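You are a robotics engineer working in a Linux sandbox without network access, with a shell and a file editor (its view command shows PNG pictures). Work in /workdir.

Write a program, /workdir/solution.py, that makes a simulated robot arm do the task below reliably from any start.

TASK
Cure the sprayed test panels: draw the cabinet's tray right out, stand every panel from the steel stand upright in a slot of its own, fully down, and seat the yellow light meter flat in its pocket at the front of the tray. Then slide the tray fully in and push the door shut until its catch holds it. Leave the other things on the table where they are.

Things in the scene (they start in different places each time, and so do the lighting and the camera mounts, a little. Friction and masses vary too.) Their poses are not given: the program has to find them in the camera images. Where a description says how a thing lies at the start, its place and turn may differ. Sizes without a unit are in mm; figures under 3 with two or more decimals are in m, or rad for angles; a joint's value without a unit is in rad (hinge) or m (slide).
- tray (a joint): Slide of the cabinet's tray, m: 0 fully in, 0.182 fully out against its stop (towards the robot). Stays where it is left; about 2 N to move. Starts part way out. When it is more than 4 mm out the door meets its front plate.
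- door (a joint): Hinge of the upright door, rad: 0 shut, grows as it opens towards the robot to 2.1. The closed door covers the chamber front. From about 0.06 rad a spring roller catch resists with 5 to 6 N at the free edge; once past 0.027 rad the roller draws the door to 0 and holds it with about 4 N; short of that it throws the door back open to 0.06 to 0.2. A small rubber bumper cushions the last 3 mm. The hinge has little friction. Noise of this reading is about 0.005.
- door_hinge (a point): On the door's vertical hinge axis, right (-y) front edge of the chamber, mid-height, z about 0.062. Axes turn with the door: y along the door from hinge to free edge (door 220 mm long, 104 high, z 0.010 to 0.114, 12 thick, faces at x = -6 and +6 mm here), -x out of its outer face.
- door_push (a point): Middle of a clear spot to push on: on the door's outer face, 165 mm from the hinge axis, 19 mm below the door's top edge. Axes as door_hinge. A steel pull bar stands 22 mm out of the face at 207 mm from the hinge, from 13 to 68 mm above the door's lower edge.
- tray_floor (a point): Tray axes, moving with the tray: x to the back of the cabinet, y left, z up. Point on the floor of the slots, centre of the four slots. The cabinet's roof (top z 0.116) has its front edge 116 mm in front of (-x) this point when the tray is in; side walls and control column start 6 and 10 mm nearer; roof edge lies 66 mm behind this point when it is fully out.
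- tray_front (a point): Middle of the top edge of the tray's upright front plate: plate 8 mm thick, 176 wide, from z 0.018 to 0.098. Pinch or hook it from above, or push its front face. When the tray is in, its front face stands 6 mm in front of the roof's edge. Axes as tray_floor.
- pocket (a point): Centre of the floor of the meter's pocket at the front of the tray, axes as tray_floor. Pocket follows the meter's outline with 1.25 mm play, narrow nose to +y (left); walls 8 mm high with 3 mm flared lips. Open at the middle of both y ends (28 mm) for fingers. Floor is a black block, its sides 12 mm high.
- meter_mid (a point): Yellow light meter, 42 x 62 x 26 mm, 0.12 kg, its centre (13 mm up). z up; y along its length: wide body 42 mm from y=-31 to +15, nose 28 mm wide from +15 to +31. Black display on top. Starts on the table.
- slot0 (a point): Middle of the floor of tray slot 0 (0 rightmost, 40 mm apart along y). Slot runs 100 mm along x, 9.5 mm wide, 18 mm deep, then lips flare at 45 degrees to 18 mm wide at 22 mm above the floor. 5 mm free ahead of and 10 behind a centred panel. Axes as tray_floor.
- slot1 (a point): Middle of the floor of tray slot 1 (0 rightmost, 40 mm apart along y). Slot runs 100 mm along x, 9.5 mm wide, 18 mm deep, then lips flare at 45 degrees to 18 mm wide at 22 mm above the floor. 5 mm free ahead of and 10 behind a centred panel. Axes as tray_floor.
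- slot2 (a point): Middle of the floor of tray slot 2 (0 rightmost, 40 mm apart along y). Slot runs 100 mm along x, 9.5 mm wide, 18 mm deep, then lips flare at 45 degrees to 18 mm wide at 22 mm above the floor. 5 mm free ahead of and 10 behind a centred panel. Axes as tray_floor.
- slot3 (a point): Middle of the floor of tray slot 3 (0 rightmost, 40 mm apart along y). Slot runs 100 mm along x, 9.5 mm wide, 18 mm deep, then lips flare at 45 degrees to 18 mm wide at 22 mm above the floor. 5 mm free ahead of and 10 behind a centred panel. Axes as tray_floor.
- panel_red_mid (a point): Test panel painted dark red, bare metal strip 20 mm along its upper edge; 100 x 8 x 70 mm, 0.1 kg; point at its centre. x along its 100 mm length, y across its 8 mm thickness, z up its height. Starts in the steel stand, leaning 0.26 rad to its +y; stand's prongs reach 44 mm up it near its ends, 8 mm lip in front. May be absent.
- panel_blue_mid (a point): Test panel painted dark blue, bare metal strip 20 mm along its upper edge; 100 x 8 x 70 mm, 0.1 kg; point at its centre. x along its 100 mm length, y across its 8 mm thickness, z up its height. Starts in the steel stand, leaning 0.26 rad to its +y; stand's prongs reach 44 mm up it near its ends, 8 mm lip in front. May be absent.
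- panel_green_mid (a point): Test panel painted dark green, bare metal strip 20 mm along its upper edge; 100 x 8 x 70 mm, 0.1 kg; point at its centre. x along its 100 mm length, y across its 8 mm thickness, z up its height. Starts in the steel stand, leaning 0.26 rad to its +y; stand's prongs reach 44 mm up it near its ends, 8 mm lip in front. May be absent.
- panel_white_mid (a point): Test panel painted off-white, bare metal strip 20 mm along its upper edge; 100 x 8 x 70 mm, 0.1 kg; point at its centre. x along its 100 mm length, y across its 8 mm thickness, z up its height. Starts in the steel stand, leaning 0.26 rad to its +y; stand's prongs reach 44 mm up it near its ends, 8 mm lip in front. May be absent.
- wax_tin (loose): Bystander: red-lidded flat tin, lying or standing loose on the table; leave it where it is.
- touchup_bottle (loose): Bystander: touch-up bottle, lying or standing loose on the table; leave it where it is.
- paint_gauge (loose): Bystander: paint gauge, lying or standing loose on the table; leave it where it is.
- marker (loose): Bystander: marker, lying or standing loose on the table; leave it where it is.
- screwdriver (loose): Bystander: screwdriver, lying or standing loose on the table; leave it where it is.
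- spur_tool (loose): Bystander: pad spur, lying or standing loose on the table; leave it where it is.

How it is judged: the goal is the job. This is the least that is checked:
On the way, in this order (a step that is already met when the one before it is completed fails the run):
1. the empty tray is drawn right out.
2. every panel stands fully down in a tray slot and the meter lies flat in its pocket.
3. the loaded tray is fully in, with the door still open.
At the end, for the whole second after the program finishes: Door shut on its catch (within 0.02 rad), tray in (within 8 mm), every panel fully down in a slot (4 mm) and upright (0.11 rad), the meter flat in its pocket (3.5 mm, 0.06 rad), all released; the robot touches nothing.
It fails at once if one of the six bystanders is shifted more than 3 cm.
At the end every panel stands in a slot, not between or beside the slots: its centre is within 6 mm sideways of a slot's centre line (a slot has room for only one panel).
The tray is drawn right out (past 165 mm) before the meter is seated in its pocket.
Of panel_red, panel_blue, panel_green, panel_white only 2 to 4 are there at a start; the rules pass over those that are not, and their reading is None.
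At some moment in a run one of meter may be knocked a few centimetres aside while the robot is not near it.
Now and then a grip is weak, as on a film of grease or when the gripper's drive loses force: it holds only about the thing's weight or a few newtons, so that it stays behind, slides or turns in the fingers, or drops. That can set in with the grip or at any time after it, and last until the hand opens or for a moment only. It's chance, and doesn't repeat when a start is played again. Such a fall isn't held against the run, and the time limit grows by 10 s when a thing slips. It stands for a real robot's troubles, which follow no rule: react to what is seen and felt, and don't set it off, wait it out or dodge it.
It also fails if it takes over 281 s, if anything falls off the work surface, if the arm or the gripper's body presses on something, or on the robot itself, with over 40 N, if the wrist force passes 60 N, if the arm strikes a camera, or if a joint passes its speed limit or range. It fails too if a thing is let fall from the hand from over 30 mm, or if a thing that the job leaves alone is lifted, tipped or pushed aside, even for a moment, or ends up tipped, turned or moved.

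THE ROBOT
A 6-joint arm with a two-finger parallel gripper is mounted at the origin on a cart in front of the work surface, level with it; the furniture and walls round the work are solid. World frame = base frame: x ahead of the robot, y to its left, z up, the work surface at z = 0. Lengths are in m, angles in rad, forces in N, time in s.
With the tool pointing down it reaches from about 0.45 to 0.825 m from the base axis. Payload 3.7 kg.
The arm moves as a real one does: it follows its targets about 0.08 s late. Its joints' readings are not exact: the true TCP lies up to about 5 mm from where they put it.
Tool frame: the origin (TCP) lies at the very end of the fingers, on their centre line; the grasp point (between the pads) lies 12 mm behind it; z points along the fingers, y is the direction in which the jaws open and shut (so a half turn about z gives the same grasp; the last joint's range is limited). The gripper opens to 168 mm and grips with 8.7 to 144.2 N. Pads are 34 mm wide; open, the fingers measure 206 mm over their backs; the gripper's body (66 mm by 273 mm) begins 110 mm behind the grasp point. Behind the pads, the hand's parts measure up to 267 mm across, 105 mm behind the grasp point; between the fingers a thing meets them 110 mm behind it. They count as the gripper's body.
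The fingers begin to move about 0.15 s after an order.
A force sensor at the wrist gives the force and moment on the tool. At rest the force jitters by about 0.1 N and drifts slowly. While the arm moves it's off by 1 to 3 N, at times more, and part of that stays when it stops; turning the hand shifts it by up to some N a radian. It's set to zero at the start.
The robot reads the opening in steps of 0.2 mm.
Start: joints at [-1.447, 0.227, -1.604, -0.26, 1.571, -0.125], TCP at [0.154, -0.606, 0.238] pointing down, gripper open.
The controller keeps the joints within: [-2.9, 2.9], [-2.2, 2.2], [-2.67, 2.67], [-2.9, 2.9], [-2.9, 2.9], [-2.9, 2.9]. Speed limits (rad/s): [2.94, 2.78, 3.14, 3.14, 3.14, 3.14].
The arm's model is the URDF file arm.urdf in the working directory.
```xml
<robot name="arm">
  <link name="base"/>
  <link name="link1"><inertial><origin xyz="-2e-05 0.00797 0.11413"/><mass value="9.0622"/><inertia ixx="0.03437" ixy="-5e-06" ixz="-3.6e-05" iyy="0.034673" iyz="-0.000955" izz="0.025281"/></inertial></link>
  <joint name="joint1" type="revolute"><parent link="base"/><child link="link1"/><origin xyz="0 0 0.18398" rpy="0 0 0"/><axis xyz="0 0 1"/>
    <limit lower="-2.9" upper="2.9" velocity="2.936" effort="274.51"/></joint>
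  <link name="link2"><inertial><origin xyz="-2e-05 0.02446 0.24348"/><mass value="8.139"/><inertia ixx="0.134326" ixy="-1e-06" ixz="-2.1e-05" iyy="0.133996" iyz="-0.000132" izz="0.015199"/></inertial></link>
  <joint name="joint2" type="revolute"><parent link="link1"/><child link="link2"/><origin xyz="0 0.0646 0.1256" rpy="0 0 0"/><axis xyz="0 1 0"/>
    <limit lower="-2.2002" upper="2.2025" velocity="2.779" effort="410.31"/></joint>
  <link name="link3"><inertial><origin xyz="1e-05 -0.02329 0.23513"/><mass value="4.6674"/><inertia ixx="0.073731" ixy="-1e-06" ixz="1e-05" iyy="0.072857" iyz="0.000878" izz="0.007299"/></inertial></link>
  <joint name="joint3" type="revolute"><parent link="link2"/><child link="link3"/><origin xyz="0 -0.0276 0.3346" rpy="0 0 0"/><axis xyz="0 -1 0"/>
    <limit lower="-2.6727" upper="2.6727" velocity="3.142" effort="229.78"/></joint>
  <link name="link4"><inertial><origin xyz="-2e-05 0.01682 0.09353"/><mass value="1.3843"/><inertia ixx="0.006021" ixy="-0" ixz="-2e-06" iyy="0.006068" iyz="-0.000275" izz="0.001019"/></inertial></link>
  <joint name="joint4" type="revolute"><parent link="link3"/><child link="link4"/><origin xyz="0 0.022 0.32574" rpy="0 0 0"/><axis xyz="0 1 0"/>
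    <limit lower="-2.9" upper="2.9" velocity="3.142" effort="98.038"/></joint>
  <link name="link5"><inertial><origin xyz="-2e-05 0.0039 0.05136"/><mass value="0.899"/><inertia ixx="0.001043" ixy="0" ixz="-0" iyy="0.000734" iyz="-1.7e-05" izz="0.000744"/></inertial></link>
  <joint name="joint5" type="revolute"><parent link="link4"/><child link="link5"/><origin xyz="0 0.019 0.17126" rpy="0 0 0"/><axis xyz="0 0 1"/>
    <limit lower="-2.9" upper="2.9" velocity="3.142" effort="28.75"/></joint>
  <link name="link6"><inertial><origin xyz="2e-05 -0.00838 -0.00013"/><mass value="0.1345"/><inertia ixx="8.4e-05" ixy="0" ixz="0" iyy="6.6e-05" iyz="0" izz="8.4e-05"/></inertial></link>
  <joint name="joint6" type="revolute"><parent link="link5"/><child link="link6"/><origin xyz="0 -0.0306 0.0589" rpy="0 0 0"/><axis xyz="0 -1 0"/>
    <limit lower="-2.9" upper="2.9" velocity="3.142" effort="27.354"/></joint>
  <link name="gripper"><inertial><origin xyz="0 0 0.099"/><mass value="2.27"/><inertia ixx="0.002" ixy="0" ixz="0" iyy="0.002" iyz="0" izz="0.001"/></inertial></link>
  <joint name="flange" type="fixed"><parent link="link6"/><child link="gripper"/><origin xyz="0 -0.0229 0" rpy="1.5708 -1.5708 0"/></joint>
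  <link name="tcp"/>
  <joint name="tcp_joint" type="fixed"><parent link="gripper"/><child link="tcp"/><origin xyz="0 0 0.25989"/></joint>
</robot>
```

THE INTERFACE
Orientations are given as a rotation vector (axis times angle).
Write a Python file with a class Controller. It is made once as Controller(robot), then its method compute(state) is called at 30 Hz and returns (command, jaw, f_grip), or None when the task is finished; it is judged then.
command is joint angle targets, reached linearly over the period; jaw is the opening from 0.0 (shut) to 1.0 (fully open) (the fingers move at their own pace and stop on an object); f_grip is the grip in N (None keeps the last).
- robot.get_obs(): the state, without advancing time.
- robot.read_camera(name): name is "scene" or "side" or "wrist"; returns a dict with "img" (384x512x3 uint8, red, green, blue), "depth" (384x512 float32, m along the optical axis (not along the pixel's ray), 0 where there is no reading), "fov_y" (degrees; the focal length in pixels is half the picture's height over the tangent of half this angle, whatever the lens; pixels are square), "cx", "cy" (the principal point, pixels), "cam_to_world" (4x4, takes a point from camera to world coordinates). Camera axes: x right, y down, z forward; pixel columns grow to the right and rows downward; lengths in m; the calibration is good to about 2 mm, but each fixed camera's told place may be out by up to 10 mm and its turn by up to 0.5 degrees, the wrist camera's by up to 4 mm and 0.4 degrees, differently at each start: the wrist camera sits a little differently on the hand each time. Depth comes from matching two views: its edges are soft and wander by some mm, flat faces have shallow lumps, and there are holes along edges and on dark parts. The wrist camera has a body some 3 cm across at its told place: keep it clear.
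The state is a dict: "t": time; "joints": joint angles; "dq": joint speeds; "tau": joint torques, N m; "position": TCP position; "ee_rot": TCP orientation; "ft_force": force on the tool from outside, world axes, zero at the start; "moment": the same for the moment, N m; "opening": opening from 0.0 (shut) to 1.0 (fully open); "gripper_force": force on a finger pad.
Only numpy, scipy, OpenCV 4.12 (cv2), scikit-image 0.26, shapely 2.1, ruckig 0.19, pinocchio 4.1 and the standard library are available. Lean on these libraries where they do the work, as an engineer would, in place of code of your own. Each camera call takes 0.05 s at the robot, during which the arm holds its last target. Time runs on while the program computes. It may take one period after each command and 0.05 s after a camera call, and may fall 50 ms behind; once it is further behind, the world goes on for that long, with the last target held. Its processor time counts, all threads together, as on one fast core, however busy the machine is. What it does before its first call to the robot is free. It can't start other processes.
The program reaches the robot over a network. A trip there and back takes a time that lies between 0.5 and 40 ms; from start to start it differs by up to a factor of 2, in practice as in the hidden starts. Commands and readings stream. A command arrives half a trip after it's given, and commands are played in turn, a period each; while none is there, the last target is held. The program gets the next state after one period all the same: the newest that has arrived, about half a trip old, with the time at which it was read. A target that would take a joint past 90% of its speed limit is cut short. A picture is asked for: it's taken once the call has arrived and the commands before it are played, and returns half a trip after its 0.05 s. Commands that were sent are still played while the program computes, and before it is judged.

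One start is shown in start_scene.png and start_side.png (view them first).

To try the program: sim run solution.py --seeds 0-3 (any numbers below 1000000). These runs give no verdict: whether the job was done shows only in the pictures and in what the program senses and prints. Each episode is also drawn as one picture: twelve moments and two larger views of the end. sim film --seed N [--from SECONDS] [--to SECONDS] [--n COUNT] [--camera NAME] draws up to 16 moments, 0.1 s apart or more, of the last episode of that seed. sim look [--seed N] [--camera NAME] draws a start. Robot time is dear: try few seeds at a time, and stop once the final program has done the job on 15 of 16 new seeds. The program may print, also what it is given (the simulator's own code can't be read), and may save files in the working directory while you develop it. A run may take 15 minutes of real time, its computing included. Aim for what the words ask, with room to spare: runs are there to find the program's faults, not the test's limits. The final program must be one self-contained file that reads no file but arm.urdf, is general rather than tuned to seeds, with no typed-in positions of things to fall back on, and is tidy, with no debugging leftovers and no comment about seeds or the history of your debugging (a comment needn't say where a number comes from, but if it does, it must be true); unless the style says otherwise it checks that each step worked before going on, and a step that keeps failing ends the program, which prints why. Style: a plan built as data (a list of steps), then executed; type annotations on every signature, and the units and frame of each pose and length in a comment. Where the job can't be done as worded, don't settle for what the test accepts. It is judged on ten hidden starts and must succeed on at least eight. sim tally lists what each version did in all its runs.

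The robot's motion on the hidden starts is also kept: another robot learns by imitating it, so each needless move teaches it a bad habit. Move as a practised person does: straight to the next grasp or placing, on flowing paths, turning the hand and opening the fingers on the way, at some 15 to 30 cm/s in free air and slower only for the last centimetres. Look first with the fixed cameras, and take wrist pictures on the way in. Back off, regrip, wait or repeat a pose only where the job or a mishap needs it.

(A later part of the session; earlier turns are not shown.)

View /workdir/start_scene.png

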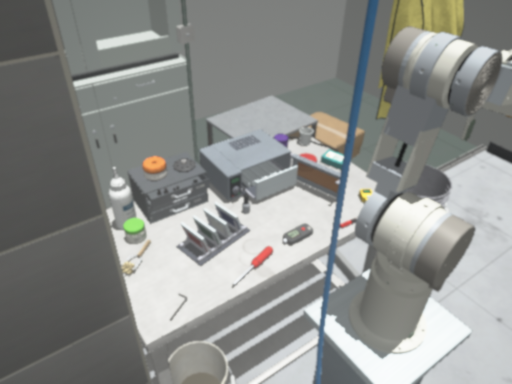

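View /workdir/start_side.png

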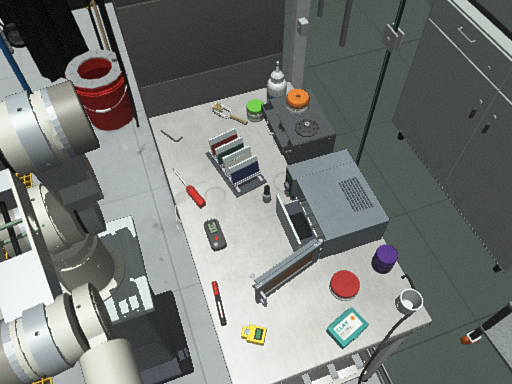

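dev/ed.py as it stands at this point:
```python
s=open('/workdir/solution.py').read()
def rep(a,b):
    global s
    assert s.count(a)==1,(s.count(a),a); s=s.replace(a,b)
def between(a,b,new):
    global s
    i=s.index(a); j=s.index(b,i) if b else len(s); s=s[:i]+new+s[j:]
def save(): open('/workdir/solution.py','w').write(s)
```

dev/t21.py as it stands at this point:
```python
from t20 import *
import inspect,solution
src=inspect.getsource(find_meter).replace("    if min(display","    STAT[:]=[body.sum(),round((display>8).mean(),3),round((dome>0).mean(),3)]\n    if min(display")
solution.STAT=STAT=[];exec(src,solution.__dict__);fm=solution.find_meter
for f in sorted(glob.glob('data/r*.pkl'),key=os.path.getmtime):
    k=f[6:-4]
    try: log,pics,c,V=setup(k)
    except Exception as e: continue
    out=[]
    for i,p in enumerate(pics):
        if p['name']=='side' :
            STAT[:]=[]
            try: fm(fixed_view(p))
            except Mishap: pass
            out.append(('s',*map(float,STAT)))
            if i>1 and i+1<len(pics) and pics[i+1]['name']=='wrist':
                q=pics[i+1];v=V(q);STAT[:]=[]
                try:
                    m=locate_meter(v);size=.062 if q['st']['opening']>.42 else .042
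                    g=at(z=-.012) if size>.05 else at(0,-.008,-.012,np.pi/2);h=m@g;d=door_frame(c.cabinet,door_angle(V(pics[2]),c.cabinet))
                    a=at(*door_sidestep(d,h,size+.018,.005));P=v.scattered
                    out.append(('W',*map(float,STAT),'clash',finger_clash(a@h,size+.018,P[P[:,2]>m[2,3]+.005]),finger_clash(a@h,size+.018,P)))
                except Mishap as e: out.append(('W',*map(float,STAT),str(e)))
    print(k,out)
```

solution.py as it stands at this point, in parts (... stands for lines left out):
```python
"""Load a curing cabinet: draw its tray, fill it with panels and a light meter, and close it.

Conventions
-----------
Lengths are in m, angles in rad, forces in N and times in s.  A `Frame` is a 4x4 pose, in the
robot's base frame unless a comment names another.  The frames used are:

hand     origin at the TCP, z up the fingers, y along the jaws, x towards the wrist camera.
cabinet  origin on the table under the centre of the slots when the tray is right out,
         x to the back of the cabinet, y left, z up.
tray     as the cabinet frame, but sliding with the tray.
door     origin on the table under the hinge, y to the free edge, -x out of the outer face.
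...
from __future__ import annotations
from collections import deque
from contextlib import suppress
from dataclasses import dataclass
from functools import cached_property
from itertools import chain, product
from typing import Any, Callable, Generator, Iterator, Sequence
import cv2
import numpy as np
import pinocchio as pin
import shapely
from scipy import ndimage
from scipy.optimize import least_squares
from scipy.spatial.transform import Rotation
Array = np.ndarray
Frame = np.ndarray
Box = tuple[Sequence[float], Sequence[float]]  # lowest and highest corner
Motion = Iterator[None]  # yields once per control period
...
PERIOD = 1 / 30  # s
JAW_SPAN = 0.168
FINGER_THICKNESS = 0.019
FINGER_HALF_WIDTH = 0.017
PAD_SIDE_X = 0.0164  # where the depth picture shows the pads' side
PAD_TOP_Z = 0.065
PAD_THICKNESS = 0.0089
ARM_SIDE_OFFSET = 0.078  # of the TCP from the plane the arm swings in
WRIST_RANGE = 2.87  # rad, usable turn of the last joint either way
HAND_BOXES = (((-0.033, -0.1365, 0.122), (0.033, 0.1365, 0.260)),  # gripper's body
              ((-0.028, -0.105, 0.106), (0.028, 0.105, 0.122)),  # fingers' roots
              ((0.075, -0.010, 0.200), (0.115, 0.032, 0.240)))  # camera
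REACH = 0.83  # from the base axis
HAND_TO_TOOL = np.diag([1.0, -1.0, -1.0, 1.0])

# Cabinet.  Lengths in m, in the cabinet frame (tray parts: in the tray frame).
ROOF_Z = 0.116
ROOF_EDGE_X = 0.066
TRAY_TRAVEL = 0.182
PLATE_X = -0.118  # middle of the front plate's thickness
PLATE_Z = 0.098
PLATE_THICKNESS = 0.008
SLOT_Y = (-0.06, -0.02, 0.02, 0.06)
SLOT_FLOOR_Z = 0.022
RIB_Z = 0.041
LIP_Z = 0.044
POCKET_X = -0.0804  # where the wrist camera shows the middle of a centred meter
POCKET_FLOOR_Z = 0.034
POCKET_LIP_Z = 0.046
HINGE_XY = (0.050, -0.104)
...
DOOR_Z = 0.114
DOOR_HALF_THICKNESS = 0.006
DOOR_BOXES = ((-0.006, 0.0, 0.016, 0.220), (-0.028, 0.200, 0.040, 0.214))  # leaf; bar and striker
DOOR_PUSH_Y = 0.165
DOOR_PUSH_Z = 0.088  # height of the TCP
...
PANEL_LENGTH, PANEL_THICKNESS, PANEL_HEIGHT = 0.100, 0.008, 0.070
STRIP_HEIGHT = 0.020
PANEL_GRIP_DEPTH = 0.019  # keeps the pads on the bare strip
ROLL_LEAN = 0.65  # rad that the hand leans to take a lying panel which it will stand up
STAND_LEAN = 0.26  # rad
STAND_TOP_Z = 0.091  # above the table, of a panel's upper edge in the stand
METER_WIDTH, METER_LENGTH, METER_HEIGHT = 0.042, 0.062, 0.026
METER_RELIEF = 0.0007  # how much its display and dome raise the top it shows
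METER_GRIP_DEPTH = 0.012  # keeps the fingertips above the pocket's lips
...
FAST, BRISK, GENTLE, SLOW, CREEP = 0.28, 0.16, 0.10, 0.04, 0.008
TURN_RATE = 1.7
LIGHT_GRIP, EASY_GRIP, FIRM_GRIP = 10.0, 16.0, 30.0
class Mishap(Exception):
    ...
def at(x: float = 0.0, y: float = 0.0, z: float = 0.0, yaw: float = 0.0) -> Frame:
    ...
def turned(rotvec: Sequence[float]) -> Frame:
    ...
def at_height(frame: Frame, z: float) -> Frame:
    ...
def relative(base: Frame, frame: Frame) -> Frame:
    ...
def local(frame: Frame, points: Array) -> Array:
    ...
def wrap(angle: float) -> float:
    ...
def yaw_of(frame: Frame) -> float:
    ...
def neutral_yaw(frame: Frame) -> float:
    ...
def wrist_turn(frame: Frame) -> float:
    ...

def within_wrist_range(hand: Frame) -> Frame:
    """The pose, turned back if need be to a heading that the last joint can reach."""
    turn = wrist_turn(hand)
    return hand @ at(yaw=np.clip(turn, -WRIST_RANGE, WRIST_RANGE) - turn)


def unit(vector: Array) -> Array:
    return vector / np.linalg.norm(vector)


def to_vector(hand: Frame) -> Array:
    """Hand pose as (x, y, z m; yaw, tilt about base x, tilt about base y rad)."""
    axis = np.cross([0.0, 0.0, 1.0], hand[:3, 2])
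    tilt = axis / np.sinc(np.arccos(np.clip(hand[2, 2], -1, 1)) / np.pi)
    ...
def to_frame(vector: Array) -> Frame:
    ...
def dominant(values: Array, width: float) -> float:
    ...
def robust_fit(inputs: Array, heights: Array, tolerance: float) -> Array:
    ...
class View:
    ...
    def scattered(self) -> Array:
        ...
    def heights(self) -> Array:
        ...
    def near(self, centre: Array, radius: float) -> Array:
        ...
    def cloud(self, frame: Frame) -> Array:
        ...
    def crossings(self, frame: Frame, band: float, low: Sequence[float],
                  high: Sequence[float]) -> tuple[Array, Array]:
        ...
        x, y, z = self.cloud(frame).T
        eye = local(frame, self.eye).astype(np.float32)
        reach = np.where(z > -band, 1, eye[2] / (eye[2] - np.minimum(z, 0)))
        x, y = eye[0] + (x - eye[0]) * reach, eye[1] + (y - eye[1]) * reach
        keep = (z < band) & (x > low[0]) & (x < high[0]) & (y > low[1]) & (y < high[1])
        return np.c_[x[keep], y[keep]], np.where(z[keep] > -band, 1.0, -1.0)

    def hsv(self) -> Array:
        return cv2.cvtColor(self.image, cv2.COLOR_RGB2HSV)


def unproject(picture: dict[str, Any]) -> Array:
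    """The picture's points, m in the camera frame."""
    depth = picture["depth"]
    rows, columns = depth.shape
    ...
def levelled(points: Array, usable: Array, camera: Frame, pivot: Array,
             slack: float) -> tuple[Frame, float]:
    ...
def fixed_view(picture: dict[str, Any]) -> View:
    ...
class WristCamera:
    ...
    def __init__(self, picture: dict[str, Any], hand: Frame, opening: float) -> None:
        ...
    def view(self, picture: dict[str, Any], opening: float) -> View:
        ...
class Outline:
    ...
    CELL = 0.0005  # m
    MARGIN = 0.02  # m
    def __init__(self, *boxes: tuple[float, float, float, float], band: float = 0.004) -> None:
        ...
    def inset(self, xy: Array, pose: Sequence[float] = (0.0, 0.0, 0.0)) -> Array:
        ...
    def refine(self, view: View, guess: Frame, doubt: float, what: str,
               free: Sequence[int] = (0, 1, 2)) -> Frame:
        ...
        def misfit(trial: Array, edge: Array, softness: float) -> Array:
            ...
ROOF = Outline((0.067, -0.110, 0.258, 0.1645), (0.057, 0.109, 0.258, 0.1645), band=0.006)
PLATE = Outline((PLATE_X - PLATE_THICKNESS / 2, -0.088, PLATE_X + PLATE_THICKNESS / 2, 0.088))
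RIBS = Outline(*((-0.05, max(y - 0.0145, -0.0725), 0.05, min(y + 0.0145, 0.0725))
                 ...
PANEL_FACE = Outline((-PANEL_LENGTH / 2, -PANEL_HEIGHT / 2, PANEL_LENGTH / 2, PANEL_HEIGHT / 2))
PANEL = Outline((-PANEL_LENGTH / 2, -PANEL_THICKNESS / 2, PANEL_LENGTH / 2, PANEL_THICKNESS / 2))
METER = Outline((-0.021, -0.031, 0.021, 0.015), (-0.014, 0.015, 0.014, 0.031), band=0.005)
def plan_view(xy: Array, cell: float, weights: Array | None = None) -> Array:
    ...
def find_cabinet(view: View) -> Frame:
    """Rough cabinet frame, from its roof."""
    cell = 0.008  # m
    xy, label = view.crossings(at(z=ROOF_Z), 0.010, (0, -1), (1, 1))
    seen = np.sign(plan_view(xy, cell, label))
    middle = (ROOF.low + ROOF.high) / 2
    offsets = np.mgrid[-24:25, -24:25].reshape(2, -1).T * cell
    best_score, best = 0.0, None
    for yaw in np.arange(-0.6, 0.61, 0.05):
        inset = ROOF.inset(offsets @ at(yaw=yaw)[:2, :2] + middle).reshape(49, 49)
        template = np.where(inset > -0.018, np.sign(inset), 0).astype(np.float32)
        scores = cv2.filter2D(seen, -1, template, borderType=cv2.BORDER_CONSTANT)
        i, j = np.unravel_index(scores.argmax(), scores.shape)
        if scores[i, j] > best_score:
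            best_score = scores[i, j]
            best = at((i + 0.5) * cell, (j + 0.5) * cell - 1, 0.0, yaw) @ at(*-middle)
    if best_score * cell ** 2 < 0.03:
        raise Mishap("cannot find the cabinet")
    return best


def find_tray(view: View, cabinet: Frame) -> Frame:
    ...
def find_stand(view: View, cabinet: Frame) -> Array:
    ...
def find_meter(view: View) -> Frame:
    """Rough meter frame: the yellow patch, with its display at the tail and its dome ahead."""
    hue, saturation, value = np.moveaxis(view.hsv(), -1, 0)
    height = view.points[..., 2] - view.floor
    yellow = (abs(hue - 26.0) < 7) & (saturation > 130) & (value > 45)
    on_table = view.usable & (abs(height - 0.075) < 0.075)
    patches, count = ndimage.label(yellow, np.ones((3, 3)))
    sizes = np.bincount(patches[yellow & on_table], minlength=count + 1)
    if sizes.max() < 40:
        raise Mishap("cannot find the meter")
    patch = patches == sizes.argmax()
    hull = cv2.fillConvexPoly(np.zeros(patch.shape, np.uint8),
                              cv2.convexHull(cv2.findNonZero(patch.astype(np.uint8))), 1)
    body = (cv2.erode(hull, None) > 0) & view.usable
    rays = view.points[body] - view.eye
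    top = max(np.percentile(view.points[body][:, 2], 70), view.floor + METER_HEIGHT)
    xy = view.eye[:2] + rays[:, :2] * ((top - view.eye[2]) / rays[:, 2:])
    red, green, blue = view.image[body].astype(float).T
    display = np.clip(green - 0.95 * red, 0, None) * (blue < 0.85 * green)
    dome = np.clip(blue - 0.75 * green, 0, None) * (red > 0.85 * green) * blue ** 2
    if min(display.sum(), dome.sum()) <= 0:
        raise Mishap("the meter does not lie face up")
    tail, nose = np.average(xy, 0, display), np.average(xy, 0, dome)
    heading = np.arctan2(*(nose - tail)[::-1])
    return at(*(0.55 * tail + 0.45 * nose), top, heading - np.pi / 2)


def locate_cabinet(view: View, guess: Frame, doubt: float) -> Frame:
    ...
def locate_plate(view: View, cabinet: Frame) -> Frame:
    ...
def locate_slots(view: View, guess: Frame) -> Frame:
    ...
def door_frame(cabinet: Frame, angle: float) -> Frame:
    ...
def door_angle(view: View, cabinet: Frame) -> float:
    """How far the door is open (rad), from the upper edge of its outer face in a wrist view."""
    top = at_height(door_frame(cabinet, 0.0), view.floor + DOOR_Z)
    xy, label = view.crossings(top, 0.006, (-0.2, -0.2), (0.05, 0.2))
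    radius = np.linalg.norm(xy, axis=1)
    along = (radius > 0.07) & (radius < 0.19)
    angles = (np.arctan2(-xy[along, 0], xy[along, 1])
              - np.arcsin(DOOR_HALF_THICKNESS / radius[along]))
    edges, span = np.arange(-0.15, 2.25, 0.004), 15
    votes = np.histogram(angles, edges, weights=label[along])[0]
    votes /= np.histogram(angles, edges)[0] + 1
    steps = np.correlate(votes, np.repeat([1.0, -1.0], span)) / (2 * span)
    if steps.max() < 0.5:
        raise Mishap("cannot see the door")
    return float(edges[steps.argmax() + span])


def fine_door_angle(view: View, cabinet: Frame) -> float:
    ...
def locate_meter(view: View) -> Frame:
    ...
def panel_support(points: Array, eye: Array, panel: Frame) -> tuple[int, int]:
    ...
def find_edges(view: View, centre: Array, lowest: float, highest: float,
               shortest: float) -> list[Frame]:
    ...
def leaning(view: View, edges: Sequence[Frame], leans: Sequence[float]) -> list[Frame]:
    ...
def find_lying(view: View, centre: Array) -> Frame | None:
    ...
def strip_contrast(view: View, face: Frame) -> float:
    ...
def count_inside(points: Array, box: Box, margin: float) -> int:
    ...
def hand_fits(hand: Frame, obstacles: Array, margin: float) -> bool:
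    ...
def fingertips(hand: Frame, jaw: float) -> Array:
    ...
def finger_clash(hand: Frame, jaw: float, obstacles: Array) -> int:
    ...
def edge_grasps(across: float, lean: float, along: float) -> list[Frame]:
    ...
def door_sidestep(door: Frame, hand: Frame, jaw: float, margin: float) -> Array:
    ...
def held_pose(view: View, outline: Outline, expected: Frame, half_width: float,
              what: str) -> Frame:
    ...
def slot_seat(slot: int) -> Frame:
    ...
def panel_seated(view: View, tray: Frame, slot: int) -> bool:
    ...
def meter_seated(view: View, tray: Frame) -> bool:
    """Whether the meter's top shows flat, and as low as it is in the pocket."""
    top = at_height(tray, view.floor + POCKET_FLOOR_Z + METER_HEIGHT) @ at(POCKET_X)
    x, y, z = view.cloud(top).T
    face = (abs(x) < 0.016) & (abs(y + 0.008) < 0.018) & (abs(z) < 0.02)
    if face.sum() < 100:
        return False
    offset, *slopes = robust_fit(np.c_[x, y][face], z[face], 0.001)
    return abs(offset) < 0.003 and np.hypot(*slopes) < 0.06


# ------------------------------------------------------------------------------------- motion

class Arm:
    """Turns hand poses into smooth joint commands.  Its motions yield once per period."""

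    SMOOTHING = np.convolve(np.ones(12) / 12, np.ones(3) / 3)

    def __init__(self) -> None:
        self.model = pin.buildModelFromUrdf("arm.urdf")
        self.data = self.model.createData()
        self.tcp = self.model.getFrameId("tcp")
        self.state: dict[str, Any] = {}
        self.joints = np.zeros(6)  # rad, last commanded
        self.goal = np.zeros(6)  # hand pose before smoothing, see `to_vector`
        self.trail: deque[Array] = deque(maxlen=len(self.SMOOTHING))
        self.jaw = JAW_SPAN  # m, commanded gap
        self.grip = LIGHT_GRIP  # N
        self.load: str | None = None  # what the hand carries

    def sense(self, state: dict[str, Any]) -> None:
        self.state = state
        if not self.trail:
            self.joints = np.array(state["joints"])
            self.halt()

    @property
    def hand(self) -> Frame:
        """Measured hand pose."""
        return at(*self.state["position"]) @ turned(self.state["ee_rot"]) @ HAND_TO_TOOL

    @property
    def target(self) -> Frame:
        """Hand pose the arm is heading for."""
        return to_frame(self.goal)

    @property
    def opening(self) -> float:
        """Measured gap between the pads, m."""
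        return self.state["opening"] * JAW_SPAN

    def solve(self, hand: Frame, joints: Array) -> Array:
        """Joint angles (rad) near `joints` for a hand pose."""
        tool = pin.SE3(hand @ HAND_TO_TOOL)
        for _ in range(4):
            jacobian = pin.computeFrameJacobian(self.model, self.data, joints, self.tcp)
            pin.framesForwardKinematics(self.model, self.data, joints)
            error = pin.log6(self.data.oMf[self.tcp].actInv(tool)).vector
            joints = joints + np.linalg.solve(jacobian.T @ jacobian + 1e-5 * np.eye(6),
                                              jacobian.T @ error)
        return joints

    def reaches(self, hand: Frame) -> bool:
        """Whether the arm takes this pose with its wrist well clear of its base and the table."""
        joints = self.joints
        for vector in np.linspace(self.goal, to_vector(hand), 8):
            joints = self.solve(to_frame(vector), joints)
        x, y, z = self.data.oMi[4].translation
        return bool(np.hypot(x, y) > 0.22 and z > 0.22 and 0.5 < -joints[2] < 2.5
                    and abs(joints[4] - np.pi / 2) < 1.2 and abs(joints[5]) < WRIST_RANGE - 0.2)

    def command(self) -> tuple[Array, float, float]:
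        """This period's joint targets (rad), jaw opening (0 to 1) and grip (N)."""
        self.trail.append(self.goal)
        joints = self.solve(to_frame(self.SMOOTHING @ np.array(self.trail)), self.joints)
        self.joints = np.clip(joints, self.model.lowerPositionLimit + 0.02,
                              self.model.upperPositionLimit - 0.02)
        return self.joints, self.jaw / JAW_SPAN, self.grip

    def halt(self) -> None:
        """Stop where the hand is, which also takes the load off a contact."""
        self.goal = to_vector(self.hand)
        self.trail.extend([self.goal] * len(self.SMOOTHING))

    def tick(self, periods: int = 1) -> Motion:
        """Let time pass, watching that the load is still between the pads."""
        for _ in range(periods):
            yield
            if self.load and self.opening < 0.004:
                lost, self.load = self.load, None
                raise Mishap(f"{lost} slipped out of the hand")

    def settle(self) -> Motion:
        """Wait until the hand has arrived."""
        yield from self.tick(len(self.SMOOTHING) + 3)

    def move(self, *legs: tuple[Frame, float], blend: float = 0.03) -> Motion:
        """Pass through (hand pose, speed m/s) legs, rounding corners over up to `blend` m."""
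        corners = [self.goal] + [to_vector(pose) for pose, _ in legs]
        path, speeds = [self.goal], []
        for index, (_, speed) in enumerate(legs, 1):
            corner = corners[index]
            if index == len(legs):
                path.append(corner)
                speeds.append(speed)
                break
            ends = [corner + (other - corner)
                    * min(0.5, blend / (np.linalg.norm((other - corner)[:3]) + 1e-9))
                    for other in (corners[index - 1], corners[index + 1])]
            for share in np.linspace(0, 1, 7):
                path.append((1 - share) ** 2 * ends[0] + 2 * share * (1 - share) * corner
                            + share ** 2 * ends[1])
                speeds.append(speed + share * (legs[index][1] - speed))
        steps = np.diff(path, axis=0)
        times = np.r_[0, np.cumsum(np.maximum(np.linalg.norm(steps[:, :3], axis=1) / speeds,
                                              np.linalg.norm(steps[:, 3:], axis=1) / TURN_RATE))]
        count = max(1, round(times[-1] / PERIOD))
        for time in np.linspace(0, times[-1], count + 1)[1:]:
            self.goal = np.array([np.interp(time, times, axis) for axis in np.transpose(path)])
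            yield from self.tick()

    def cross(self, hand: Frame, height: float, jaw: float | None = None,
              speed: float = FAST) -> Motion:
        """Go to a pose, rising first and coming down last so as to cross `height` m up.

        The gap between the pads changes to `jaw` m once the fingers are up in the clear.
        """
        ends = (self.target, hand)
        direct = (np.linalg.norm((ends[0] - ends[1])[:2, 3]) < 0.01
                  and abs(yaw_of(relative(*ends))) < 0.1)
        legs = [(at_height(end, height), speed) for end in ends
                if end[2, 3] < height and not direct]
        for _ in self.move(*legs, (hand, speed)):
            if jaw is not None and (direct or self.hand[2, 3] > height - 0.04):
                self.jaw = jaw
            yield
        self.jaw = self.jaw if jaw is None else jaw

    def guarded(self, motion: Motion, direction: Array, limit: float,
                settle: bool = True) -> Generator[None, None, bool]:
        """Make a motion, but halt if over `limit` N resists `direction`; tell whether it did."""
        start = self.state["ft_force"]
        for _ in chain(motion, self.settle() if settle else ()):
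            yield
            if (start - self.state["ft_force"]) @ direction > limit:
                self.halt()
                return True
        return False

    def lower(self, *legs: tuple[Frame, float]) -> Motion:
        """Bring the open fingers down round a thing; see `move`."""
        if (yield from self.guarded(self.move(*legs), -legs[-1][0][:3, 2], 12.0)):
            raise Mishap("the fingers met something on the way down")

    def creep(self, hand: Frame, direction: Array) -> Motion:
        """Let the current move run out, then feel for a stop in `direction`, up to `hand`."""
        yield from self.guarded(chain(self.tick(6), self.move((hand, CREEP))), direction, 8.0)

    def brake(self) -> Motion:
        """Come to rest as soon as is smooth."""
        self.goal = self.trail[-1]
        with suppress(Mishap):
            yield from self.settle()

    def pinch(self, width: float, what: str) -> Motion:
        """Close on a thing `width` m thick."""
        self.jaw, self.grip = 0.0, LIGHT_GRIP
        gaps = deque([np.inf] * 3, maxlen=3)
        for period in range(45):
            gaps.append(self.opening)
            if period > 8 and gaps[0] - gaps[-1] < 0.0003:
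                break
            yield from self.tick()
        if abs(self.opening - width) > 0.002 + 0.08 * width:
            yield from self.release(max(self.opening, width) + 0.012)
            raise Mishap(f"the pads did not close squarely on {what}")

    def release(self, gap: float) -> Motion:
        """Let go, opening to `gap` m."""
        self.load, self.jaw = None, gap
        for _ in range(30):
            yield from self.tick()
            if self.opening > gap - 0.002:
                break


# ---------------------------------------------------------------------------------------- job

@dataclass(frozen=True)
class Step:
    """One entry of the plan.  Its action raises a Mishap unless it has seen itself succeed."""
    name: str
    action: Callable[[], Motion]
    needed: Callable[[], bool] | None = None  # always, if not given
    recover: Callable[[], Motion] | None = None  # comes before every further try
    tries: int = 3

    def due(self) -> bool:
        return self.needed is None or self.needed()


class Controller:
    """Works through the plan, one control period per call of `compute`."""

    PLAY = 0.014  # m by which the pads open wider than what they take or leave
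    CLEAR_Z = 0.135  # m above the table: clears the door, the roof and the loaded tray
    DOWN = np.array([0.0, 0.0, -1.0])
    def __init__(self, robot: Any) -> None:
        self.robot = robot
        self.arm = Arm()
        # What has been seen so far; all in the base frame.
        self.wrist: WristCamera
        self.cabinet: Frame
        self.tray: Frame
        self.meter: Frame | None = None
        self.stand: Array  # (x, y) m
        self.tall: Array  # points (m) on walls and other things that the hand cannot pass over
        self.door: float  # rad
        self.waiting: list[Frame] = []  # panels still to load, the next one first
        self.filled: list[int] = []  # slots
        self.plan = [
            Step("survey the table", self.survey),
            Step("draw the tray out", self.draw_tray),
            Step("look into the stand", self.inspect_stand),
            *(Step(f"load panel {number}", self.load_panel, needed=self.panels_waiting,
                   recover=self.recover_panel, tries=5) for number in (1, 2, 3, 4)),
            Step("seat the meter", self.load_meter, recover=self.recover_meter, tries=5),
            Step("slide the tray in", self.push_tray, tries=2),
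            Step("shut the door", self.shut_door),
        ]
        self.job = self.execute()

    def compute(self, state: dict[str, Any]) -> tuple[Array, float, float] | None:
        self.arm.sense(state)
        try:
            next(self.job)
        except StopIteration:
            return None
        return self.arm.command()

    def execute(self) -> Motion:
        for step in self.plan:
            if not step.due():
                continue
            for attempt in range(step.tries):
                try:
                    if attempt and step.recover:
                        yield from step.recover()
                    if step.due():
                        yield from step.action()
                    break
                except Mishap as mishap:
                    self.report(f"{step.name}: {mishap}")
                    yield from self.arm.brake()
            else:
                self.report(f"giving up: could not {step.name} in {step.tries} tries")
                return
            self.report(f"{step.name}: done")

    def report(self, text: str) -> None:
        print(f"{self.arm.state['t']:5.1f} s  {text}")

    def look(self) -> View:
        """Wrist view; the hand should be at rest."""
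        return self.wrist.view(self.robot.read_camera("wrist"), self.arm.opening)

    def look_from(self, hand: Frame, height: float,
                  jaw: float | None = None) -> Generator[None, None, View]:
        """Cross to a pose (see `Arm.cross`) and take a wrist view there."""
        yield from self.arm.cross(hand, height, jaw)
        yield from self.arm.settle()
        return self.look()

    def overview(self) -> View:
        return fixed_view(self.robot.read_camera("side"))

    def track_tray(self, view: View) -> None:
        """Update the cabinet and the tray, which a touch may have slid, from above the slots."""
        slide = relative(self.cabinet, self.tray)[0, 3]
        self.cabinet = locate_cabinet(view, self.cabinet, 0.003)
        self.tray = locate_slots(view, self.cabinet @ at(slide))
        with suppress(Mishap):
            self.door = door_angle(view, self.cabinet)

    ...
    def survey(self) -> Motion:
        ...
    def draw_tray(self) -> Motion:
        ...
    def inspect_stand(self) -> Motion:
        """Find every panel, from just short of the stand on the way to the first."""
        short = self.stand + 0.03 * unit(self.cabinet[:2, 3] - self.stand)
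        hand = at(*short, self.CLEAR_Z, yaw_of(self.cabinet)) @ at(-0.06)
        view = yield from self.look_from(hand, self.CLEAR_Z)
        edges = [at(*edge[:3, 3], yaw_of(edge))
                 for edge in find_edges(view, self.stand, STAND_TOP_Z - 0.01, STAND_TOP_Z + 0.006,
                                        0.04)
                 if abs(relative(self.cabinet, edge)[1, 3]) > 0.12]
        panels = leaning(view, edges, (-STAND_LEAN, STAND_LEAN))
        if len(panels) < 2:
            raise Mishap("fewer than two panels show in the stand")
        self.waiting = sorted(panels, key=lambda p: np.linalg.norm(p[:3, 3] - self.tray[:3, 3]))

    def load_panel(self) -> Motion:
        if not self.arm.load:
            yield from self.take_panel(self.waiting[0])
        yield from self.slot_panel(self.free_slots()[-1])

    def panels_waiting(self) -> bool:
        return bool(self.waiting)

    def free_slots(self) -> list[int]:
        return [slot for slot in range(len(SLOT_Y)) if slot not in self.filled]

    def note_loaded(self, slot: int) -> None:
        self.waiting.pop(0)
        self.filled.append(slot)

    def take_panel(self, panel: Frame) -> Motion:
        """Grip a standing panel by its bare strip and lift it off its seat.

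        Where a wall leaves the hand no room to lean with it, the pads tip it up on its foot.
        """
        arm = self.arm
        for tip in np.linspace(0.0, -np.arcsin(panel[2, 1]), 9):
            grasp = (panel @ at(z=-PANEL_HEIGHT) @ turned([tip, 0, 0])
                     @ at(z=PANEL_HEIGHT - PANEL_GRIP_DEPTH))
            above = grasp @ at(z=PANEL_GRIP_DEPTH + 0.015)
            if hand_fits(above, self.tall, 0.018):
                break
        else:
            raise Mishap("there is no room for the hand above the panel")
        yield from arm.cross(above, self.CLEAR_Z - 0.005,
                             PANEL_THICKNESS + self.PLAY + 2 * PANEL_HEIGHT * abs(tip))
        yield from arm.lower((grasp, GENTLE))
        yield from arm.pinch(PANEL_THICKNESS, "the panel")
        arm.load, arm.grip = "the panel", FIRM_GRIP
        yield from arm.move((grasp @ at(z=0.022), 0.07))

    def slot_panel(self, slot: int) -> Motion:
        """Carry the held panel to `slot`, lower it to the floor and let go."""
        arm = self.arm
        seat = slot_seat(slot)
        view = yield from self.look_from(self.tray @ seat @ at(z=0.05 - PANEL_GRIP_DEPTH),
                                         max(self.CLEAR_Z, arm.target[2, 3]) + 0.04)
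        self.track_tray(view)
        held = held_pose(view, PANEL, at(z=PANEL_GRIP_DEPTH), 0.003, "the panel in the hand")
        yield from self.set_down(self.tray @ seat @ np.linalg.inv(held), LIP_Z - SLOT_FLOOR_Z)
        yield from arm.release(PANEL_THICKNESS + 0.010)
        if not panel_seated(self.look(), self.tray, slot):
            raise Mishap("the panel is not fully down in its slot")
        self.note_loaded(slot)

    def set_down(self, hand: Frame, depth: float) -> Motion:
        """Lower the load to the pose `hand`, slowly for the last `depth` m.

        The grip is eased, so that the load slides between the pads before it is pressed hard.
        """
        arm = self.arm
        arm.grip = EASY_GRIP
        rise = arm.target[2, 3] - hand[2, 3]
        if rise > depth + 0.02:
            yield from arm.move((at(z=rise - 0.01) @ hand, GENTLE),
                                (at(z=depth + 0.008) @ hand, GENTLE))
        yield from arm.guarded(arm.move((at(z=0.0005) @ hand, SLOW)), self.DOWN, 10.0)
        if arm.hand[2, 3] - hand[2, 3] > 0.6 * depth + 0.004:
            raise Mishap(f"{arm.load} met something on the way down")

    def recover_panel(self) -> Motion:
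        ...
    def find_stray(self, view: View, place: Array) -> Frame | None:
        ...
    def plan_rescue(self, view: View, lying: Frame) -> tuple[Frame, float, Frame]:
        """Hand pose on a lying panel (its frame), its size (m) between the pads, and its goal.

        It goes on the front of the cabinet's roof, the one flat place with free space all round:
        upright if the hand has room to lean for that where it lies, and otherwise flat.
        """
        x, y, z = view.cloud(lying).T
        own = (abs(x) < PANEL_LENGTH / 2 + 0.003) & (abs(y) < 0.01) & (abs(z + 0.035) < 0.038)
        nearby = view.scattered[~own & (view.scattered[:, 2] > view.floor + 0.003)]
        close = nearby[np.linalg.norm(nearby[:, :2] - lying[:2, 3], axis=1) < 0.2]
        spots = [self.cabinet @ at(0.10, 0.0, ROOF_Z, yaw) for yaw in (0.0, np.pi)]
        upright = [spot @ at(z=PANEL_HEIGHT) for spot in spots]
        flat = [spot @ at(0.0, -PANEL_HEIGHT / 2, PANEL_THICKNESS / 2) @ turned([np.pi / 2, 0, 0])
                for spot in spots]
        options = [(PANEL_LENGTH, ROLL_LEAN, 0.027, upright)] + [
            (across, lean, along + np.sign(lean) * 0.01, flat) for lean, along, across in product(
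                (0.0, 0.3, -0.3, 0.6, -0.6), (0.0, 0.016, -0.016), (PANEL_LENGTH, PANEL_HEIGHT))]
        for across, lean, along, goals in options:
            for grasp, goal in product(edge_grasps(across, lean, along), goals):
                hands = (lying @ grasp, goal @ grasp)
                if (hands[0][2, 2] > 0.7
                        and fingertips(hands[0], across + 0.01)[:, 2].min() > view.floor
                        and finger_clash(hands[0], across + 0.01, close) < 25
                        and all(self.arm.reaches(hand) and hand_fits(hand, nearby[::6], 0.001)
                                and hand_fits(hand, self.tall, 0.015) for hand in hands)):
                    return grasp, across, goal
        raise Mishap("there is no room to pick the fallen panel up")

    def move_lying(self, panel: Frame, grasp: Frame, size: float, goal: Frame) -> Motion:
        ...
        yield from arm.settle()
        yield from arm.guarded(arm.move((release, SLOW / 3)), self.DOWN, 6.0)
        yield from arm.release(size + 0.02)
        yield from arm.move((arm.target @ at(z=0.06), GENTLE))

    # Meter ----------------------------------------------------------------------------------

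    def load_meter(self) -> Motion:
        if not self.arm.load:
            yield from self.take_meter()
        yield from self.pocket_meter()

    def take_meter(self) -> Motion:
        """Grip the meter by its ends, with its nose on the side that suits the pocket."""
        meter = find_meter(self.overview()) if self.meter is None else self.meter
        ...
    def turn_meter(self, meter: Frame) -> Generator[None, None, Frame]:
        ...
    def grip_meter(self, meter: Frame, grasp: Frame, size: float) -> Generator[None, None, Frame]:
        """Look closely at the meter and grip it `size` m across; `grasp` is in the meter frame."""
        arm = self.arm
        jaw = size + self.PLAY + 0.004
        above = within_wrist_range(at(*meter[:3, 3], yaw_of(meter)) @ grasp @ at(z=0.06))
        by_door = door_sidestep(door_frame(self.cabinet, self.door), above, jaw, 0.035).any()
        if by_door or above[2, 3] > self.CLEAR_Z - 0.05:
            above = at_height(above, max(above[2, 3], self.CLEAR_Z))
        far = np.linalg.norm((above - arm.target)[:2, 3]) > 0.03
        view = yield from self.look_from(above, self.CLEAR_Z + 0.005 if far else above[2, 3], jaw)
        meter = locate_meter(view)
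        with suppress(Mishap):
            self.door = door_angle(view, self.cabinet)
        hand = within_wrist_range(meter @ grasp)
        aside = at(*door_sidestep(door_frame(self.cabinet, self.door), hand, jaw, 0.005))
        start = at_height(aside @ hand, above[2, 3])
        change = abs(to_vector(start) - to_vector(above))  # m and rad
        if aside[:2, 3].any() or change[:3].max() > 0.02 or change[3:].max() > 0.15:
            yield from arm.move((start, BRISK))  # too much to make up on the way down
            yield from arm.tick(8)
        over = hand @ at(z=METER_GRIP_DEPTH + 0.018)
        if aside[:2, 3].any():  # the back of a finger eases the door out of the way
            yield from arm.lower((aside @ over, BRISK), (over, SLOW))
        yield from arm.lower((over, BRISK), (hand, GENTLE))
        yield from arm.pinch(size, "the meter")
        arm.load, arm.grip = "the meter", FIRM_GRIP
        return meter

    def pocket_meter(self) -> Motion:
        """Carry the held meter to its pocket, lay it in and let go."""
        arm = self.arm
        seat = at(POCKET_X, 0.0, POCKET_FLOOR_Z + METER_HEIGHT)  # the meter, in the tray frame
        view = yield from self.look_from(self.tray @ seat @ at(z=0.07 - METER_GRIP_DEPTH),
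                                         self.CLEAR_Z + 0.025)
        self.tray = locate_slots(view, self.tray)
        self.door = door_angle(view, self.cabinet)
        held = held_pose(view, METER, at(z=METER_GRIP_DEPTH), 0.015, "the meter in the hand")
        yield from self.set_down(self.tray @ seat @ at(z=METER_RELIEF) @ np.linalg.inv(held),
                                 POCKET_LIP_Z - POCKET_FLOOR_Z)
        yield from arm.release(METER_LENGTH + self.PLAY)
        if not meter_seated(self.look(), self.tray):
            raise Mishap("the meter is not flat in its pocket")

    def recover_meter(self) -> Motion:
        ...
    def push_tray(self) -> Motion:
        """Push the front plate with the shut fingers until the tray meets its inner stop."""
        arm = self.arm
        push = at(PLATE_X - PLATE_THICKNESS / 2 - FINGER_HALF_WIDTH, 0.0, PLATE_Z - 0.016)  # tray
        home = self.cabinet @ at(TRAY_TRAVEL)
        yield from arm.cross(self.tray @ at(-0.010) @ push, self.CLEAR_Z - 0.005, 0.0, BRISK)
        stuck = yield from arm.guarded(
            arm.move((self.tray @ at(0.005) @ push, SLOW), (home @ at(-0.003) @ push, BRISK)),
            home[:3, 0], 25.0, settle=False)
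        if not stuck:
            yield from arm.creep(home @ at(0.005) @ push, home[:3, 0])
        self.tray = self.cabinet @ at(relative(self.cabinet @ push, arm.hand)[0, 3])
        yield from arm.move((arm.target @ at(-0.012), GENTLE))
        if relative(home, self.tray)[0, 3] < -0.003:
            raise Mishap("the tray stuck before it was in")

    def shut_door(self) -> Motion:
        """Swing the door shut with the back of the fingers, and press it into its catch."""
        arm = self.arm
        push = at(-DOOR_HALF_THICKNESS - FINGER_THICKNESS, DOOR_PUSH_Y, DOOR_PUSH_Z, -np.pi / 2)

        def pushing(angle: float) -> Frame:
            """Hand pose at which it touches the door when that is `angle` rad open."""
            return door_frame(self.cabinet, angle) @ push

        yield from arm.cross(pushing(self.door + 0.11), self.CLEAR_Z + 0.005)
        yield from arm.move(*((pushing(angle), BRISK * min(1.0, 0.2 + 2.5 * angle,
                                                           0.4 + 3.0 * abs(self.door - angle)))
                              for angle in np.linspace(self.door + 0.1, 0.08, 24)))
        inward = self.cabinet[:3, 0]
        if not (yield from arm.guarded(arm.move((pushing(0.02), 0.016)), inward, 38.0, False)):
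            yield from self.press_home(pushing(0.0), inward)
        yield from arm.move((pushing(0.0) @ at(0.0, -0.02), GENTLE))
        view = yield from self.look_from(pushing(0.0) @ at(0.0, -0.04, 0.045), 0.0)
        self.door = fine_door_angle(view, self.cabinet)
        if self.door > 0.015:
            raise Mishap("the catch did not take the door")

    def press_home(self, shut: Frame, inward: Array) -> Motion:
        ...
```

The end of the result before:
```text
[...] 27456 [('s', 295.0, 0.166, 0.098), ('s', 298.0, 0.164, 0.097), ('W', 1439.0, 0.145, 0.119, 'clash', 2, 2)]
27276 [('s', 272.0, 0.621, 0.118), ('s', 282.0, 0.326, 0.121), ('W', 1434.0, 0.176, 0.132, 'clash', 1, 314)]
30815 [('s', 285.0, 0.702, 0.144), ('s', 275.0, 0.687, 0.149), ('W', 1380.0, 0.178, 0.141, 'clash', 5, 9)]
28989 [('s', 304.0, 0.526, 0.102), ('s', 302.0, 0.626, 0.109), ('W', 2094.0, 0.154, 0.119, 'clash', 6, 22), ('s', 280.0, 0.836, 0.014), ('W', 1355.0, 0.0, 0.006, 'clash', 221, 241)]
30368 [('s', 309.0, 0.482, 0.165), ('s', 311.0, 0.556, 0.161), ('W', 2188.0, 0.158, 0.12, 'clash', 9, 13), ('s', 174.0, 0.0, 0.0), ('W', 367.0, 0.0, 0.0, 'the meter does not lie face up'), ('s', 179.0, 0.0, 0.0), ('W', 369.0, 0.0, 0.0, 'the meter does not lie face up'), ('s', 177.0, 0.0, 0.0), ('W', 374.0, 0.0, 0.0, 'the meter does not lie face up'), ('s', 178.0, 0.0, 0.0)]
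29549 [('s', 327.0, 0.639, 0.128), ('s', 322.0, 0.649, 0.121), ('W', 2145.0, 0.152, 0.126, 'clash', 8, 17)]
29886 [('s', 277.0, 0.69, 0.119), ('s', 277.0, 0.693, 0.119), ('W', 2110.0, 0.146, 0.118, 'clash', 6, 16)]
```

```bash
cd /workdir && export OMP_NUM_THREADS=1 OPENBLAS_NUM_THREADS=1; python - <<'E'
import sys,re;sys.path.insert(0,'dev')
from ed import *
rep("    if min(display.sum(), dome.sum()) <= 0:","    if not display.any() or np.mean(dome > 0) < 0.04:")
between("        hand = within_wrist_range(meter @ grasp)","        start = at_height(aside @ hand","""        hand = within_wrist_range(meter @ grasp)
        aside = at(*door_sidestep(door_frame(self.cabinet, self.door), hand, jaw, 0.005))
        taller = view.scattered[view.scattered[:, 2] > meter[2, 3] + 0.005]  # points, m
        if finger_clash(aside @ hand, jaw, taller) > 100:
            raise Mishap("there is no room for the fingers round the meter")
""")
# units, frames and docstrings
rep("""def unit(vector: Array) -> Array:
""",'''def unit(vector: Array) -> Array:
    """The vector scaled to length 1."""
''')
rep("""    def hsv(self) -> Array:
""",'''    def hsv(self) -> Array:
        """The picture as hue (0 to 180), saturation and value (0 to 255)."""
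''')
rep("""    def sense(self, state: dict[str, Any]) -> None:
""",'''    def sense(self, state: dict[str, Any]) -> None:
        """Take in this period's readings."""
''')
rep("""    def due(self) -> bool:
""",'''    def due(self) -> bool:
        """Whether the action is still to be done."""
''')
rep("""    def compute(self, state: dict[str, Any]) -> tuple[Array, float, float] | None:
""",'''    def compute(self, state: dict[str, Any]) -> tuple[Array, float, float] | None:
        """Joint targets (rad), jaw opening (0 to 1) and grip (N); None once the plan has ended."""
''')
rep("""    def execute(self) -> Motion:
""",'''    def execute(self) -> Motion:
        """Do each step in turn; one that fails on all its tries ends the job."""
''')
rep("""    def report(self, text: str) -> None:
""",'''    def report(self, text: str) -> None:
        """Print a line of progress."""
''')
rep("""    def overview(self) -> View:
""",'''    def overview(self) -> View:
        """View from the fixed camera at the side."""
''')
rep("""    def load_panel(self) -> Motion:
""",'''    def load_panel(self) -> Motion:
        """Bring the next panel to the free slot that is furthest left."""
''')
rep("""    def panels_waiting(self) -> bool:
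""",'''    def panels_waiting(self) -> bool:
        """Whether any panel has yet to be loaded."""
''')
rep("""    def free_slots(self) -> list[int]:
""",'''    def free_slots(self) -> list[int]:
        """The empty slots, from right to left."""
''')
rep("""    def note_loaded(self, slot: int) -> None:
""",'''    def note_loaded(self, slot: int) -> None:
        """Record that the next panel now stands in `slot`."""
''')
rep("""    def load_meter(self) -> Motion:
""",'''    def load_meter(self) -> Motion:
        """Bring the meter to its pocket."""
''')
rep("REACH = 0.83  # from the base axis","REACH = 0.83  # m from the base axis")
rep("HAND_TO_TOOL = np.diag([1.0, -1.0, -1.0, 1.0])","HAND_TO_TOOL = np.diag([1.0, -1.0, -1.0, 1.0])  # the robot's tool frame, in the hand frame")
rep("    DOWN = np.array([0.0, 0.0, -1.0])","    DOWN = np.array([0.0, 0.0, -1.0])  # direction, base frame")
rep("""        self.wrist: WristCamera
        self.cabinet""","""        self.cabinet""")
rep("""        self.arm = Arm()
""","""        self.arm = Arm()
        self.wrist: WristCamera
""")
rep("        self.meter: Frame | None = None\n","        self.meter: Frame | None = None  # if seen from the wrist after a mishap\n")
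rep("        short = self.stand + 0.03 * unit(self.cabinet[:2, 3] - self.stand)\n","        short = self.stand + 0.03 * unit(self.cabinet[:2, 3] - self.stand)  # (x, y) m\n")
rep("        slide = relative(self.cabinet, self.tray)[0, 3]\n","        slide = relative(self.cabinet, self.tray)[0, 3]  # m in from the outer stop\n")
rep("        for tip in np.linspace(0.0, -np.arcsin(panel[2, 1]), 9):\n","        for tip in np.linspace(0.0, -np.arcsin(panel[2, 1]), 9):  # rad towards upright\n")
rep("        seat = slot_seat(slot)\n","        seat = slot_seat(slot)  # the panel, in the tray frame\n")
rep("""        held = held_pose(view, PANEL, at(z=PANEL_GRIP_DEPTH), 0.003, "the panel in the hand")
""","""        held = held_pose(view, PANEL, at(z=PANEL_GRIP_DEPTH), 0.003, "the panel")  # hand frame
""")
rep("""        held = held_pose(view, METER, at(z=METER_GRIP_DEPTH), 0.015, "the meter in the hand")
""","""        held = held_pose(view, METER, at(z=METER_GRIP_DEPTH), 0.015, "the meter")  # hand frame
""")
rep("        rise = arm.target[2, 3] - hand[2, 3]\n","        rise = arm.target[2, 3] - hand[2, 3]  # m\n")
rep("        jaw = size + self.PLAY + 0.004\n","        jaw = size + self.PLAY + 0.004  # m\n")
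rep("""        push = at(PLATE_X - PLATE_THICKNESS / 2 - FINGER_HALF_WIDTH, 0.0, PLATE_Z - 0.016)  # tray
        home = self.cabinet @ at(TRAY_TRAVEL)
""","""        # The hand, in the tray frame, when it touches the plate.
        push = at(PLATE_X - PLATE_THICKNESS / 2 - FINGER_HALF_WIDTH, 0.0, PLATE_Z - 0.016)
        home = self.cabinet @ at(TRAY_TRAVEL)  # the tray when it is fully in
""")
rep("""        push = at(-DOOR_HALF""","""        # The hand, in the door frame, when it touches the door.
        push = at(-DOOR_HALF""")
rep("        inward = self.cabinet[:3, 0]\n","        inward = self.cabinet[:3, 0]  # direction, base frame\n")
rep("        start = self.state[\"ft_force\"]\n","        start = self.state[\"ft_force\"]  # N, base frame\n")
rep("        gaps = deque([np.inf] * 3, maxlen=3)\n","        gaps = deque([np.inf] * 3, maxlen=3)  # m, the latest openings\n")
rep("""        options = [(PANEL_LENGTH, ROLL""","""        # In order of preference: (across m, lean rad, along m, goals); see `edge_grasps`.
        options = [(PANEL_LENGTH, ROLL""")
rep("    offsets = np.mgrid[-24:25, -24:25].reshape(2, -1).T * cell\n","    offsets = np.mgrid[-24:25, -24:25].reshape(2, -1).T * cell  # (x, y) m from the roof's middle\n")
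rep("    edges, span = np.arange(-0.15, 2.25, 0.004), 15\n","    edges, span = np.arange(-0.15, 2.25, 0.004), 15  # rad; bins either side of the face\n")
rep("""robot's base frame unless a comment names another.  The frames used are:""","""robot's base frame unless a comment names another; so are points and directions.  In `frame @ at()`
the shift is in `frame`, and in `at() @ frame` it is in the base frame.  The frames used are:""")
save()
E
awk 'length>100{print FILENAME":"FNR}' solution.py; python - <<'E'
import ast
t=ast.parse(open('/workdir/solution.py').read())
for n in ast.walk(t):
    if isinstance(n,ast.FunctionDef):
        if n.returns is None or any(a.annotation is None and a.arg!='self' for a in n.args.args): print('annot',n.name)
        if not ast.get_docstring(n): print('doc',n.name)
    if isinstance(n,ast.Lambda): print('lambda',n.lineno)
E
grep -n "print\|seed" solution.py; python dev/t21.py | tail -4; sim run solution.py --seeds 100-103
```

```text
doc __init__
doc __init__
doc misfit
lambda 1043
lambda 1141
lambda 599
973:        print(f"{self.arm.state['t']:5.1f} s  {text}")
28989 [('s',), ('s',), ('W', 'clash', 6, 22), ('s',), ('W', 'the meter does not lie face up')]
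30368 [('s',), ('s',), ('W', 'clash', 9, 13), ('s',), ('W', 'the meter does not lie face up'), ('s',), ('W', 'the meter does not lie face up'), ('s',), ('W', 'the meter does not lie face up'), ('s',)]
29549 [('s',), ('s',), ('W', 'clash', 8, 17)]
29886 [('s',), ('s',), ('W', 'clash', 6, 16)]
seed 100: ran (54.94 s, 0.14 s of it while the program computed)
  peaks (forces smoothed over 0.04 s; joint_speed as a share of its limit): {'wrist_N': 22.07, 'joint_speed': 0.43}
  printed:
      0.3 s  survey the table: done
      6.5 s  draw the tray out: done
      8.5 s  look into the stand: done
     14.1 s  load panel 1: done
     20.9 s  load panel 2: done
     28.4 s  load panel 3: done
     36.4 s  load panel 4: done
     44.5 s  seat the meter: done
     48.0 s  slide the tray in: done
     53.6 s  shut the door: done
seed 101: ran (47.53 s, 0.14 s of it while the program computed)
  peaks (forces smoothed over 0.04 s; joint_speed as a share of its limit): {'wrist_N': 27.07, 'joint_speed': 0.4}
  printed:
      0.3 s  survey the table: done
      6.6 s  draw the tray out: done
      8.6 s  look into the stand: done
     14.2 s  load panel 1: done
     20.9 s  load panel 2: done
     28.7 s  load panel 3: done
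     36.7 s  seat the meter: done
     40.3 s  slide the tray in: done
     46.2 s  shut the door: done
seed 102: ran (39.57 s, 0.14 s of it while the program computed)
  peaks (forces smoothed over 0.04 s; joint_speed as a share of its limit): {'wrist_N': 25.59, 'joint_speed': 0.41}
  printed:
      0.3 s  survey the table: done
      6.7 s  draw the tray out: done
      8.4 s  look into the stand: done
     13.9 s  load panel 1: done
     20.5 s  load panel 2: done
     28.7 s  seat the meter: done
     32.3 s  slide the tray in: done
     38.2 s  shut the door: done
seed 103: ran (41.36 s, 0.15 s of it while the program computed)
  peaks (forces smoothed over 0.04 s; joint_speed as a share of its limit): {'wrist_N': 19.29, 'joint_speed': 0.45}
  printed:
      0.3 s  survey the table: done
      6.6 s  draw the tray out: done
      8.4 s  look into the stand: done
     13.9 s  load panel 1: done
     20.8 s  load panel 2: done
     30.7 s  seat the meter: done
     34.3 s  slide the tray in: done
     40.0 s  shut the door: done
seed 100 drawn, picture: /workdir/pics/film_55_100.png
seed 101 drawn, picture: /workdir/pics/film_55_101.png
seed 102 drawn, picture: /workdir/pics/film_55_102.png
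seed 103 drawn, picture: /workdir/pics/film_55_103.png
4 run
```

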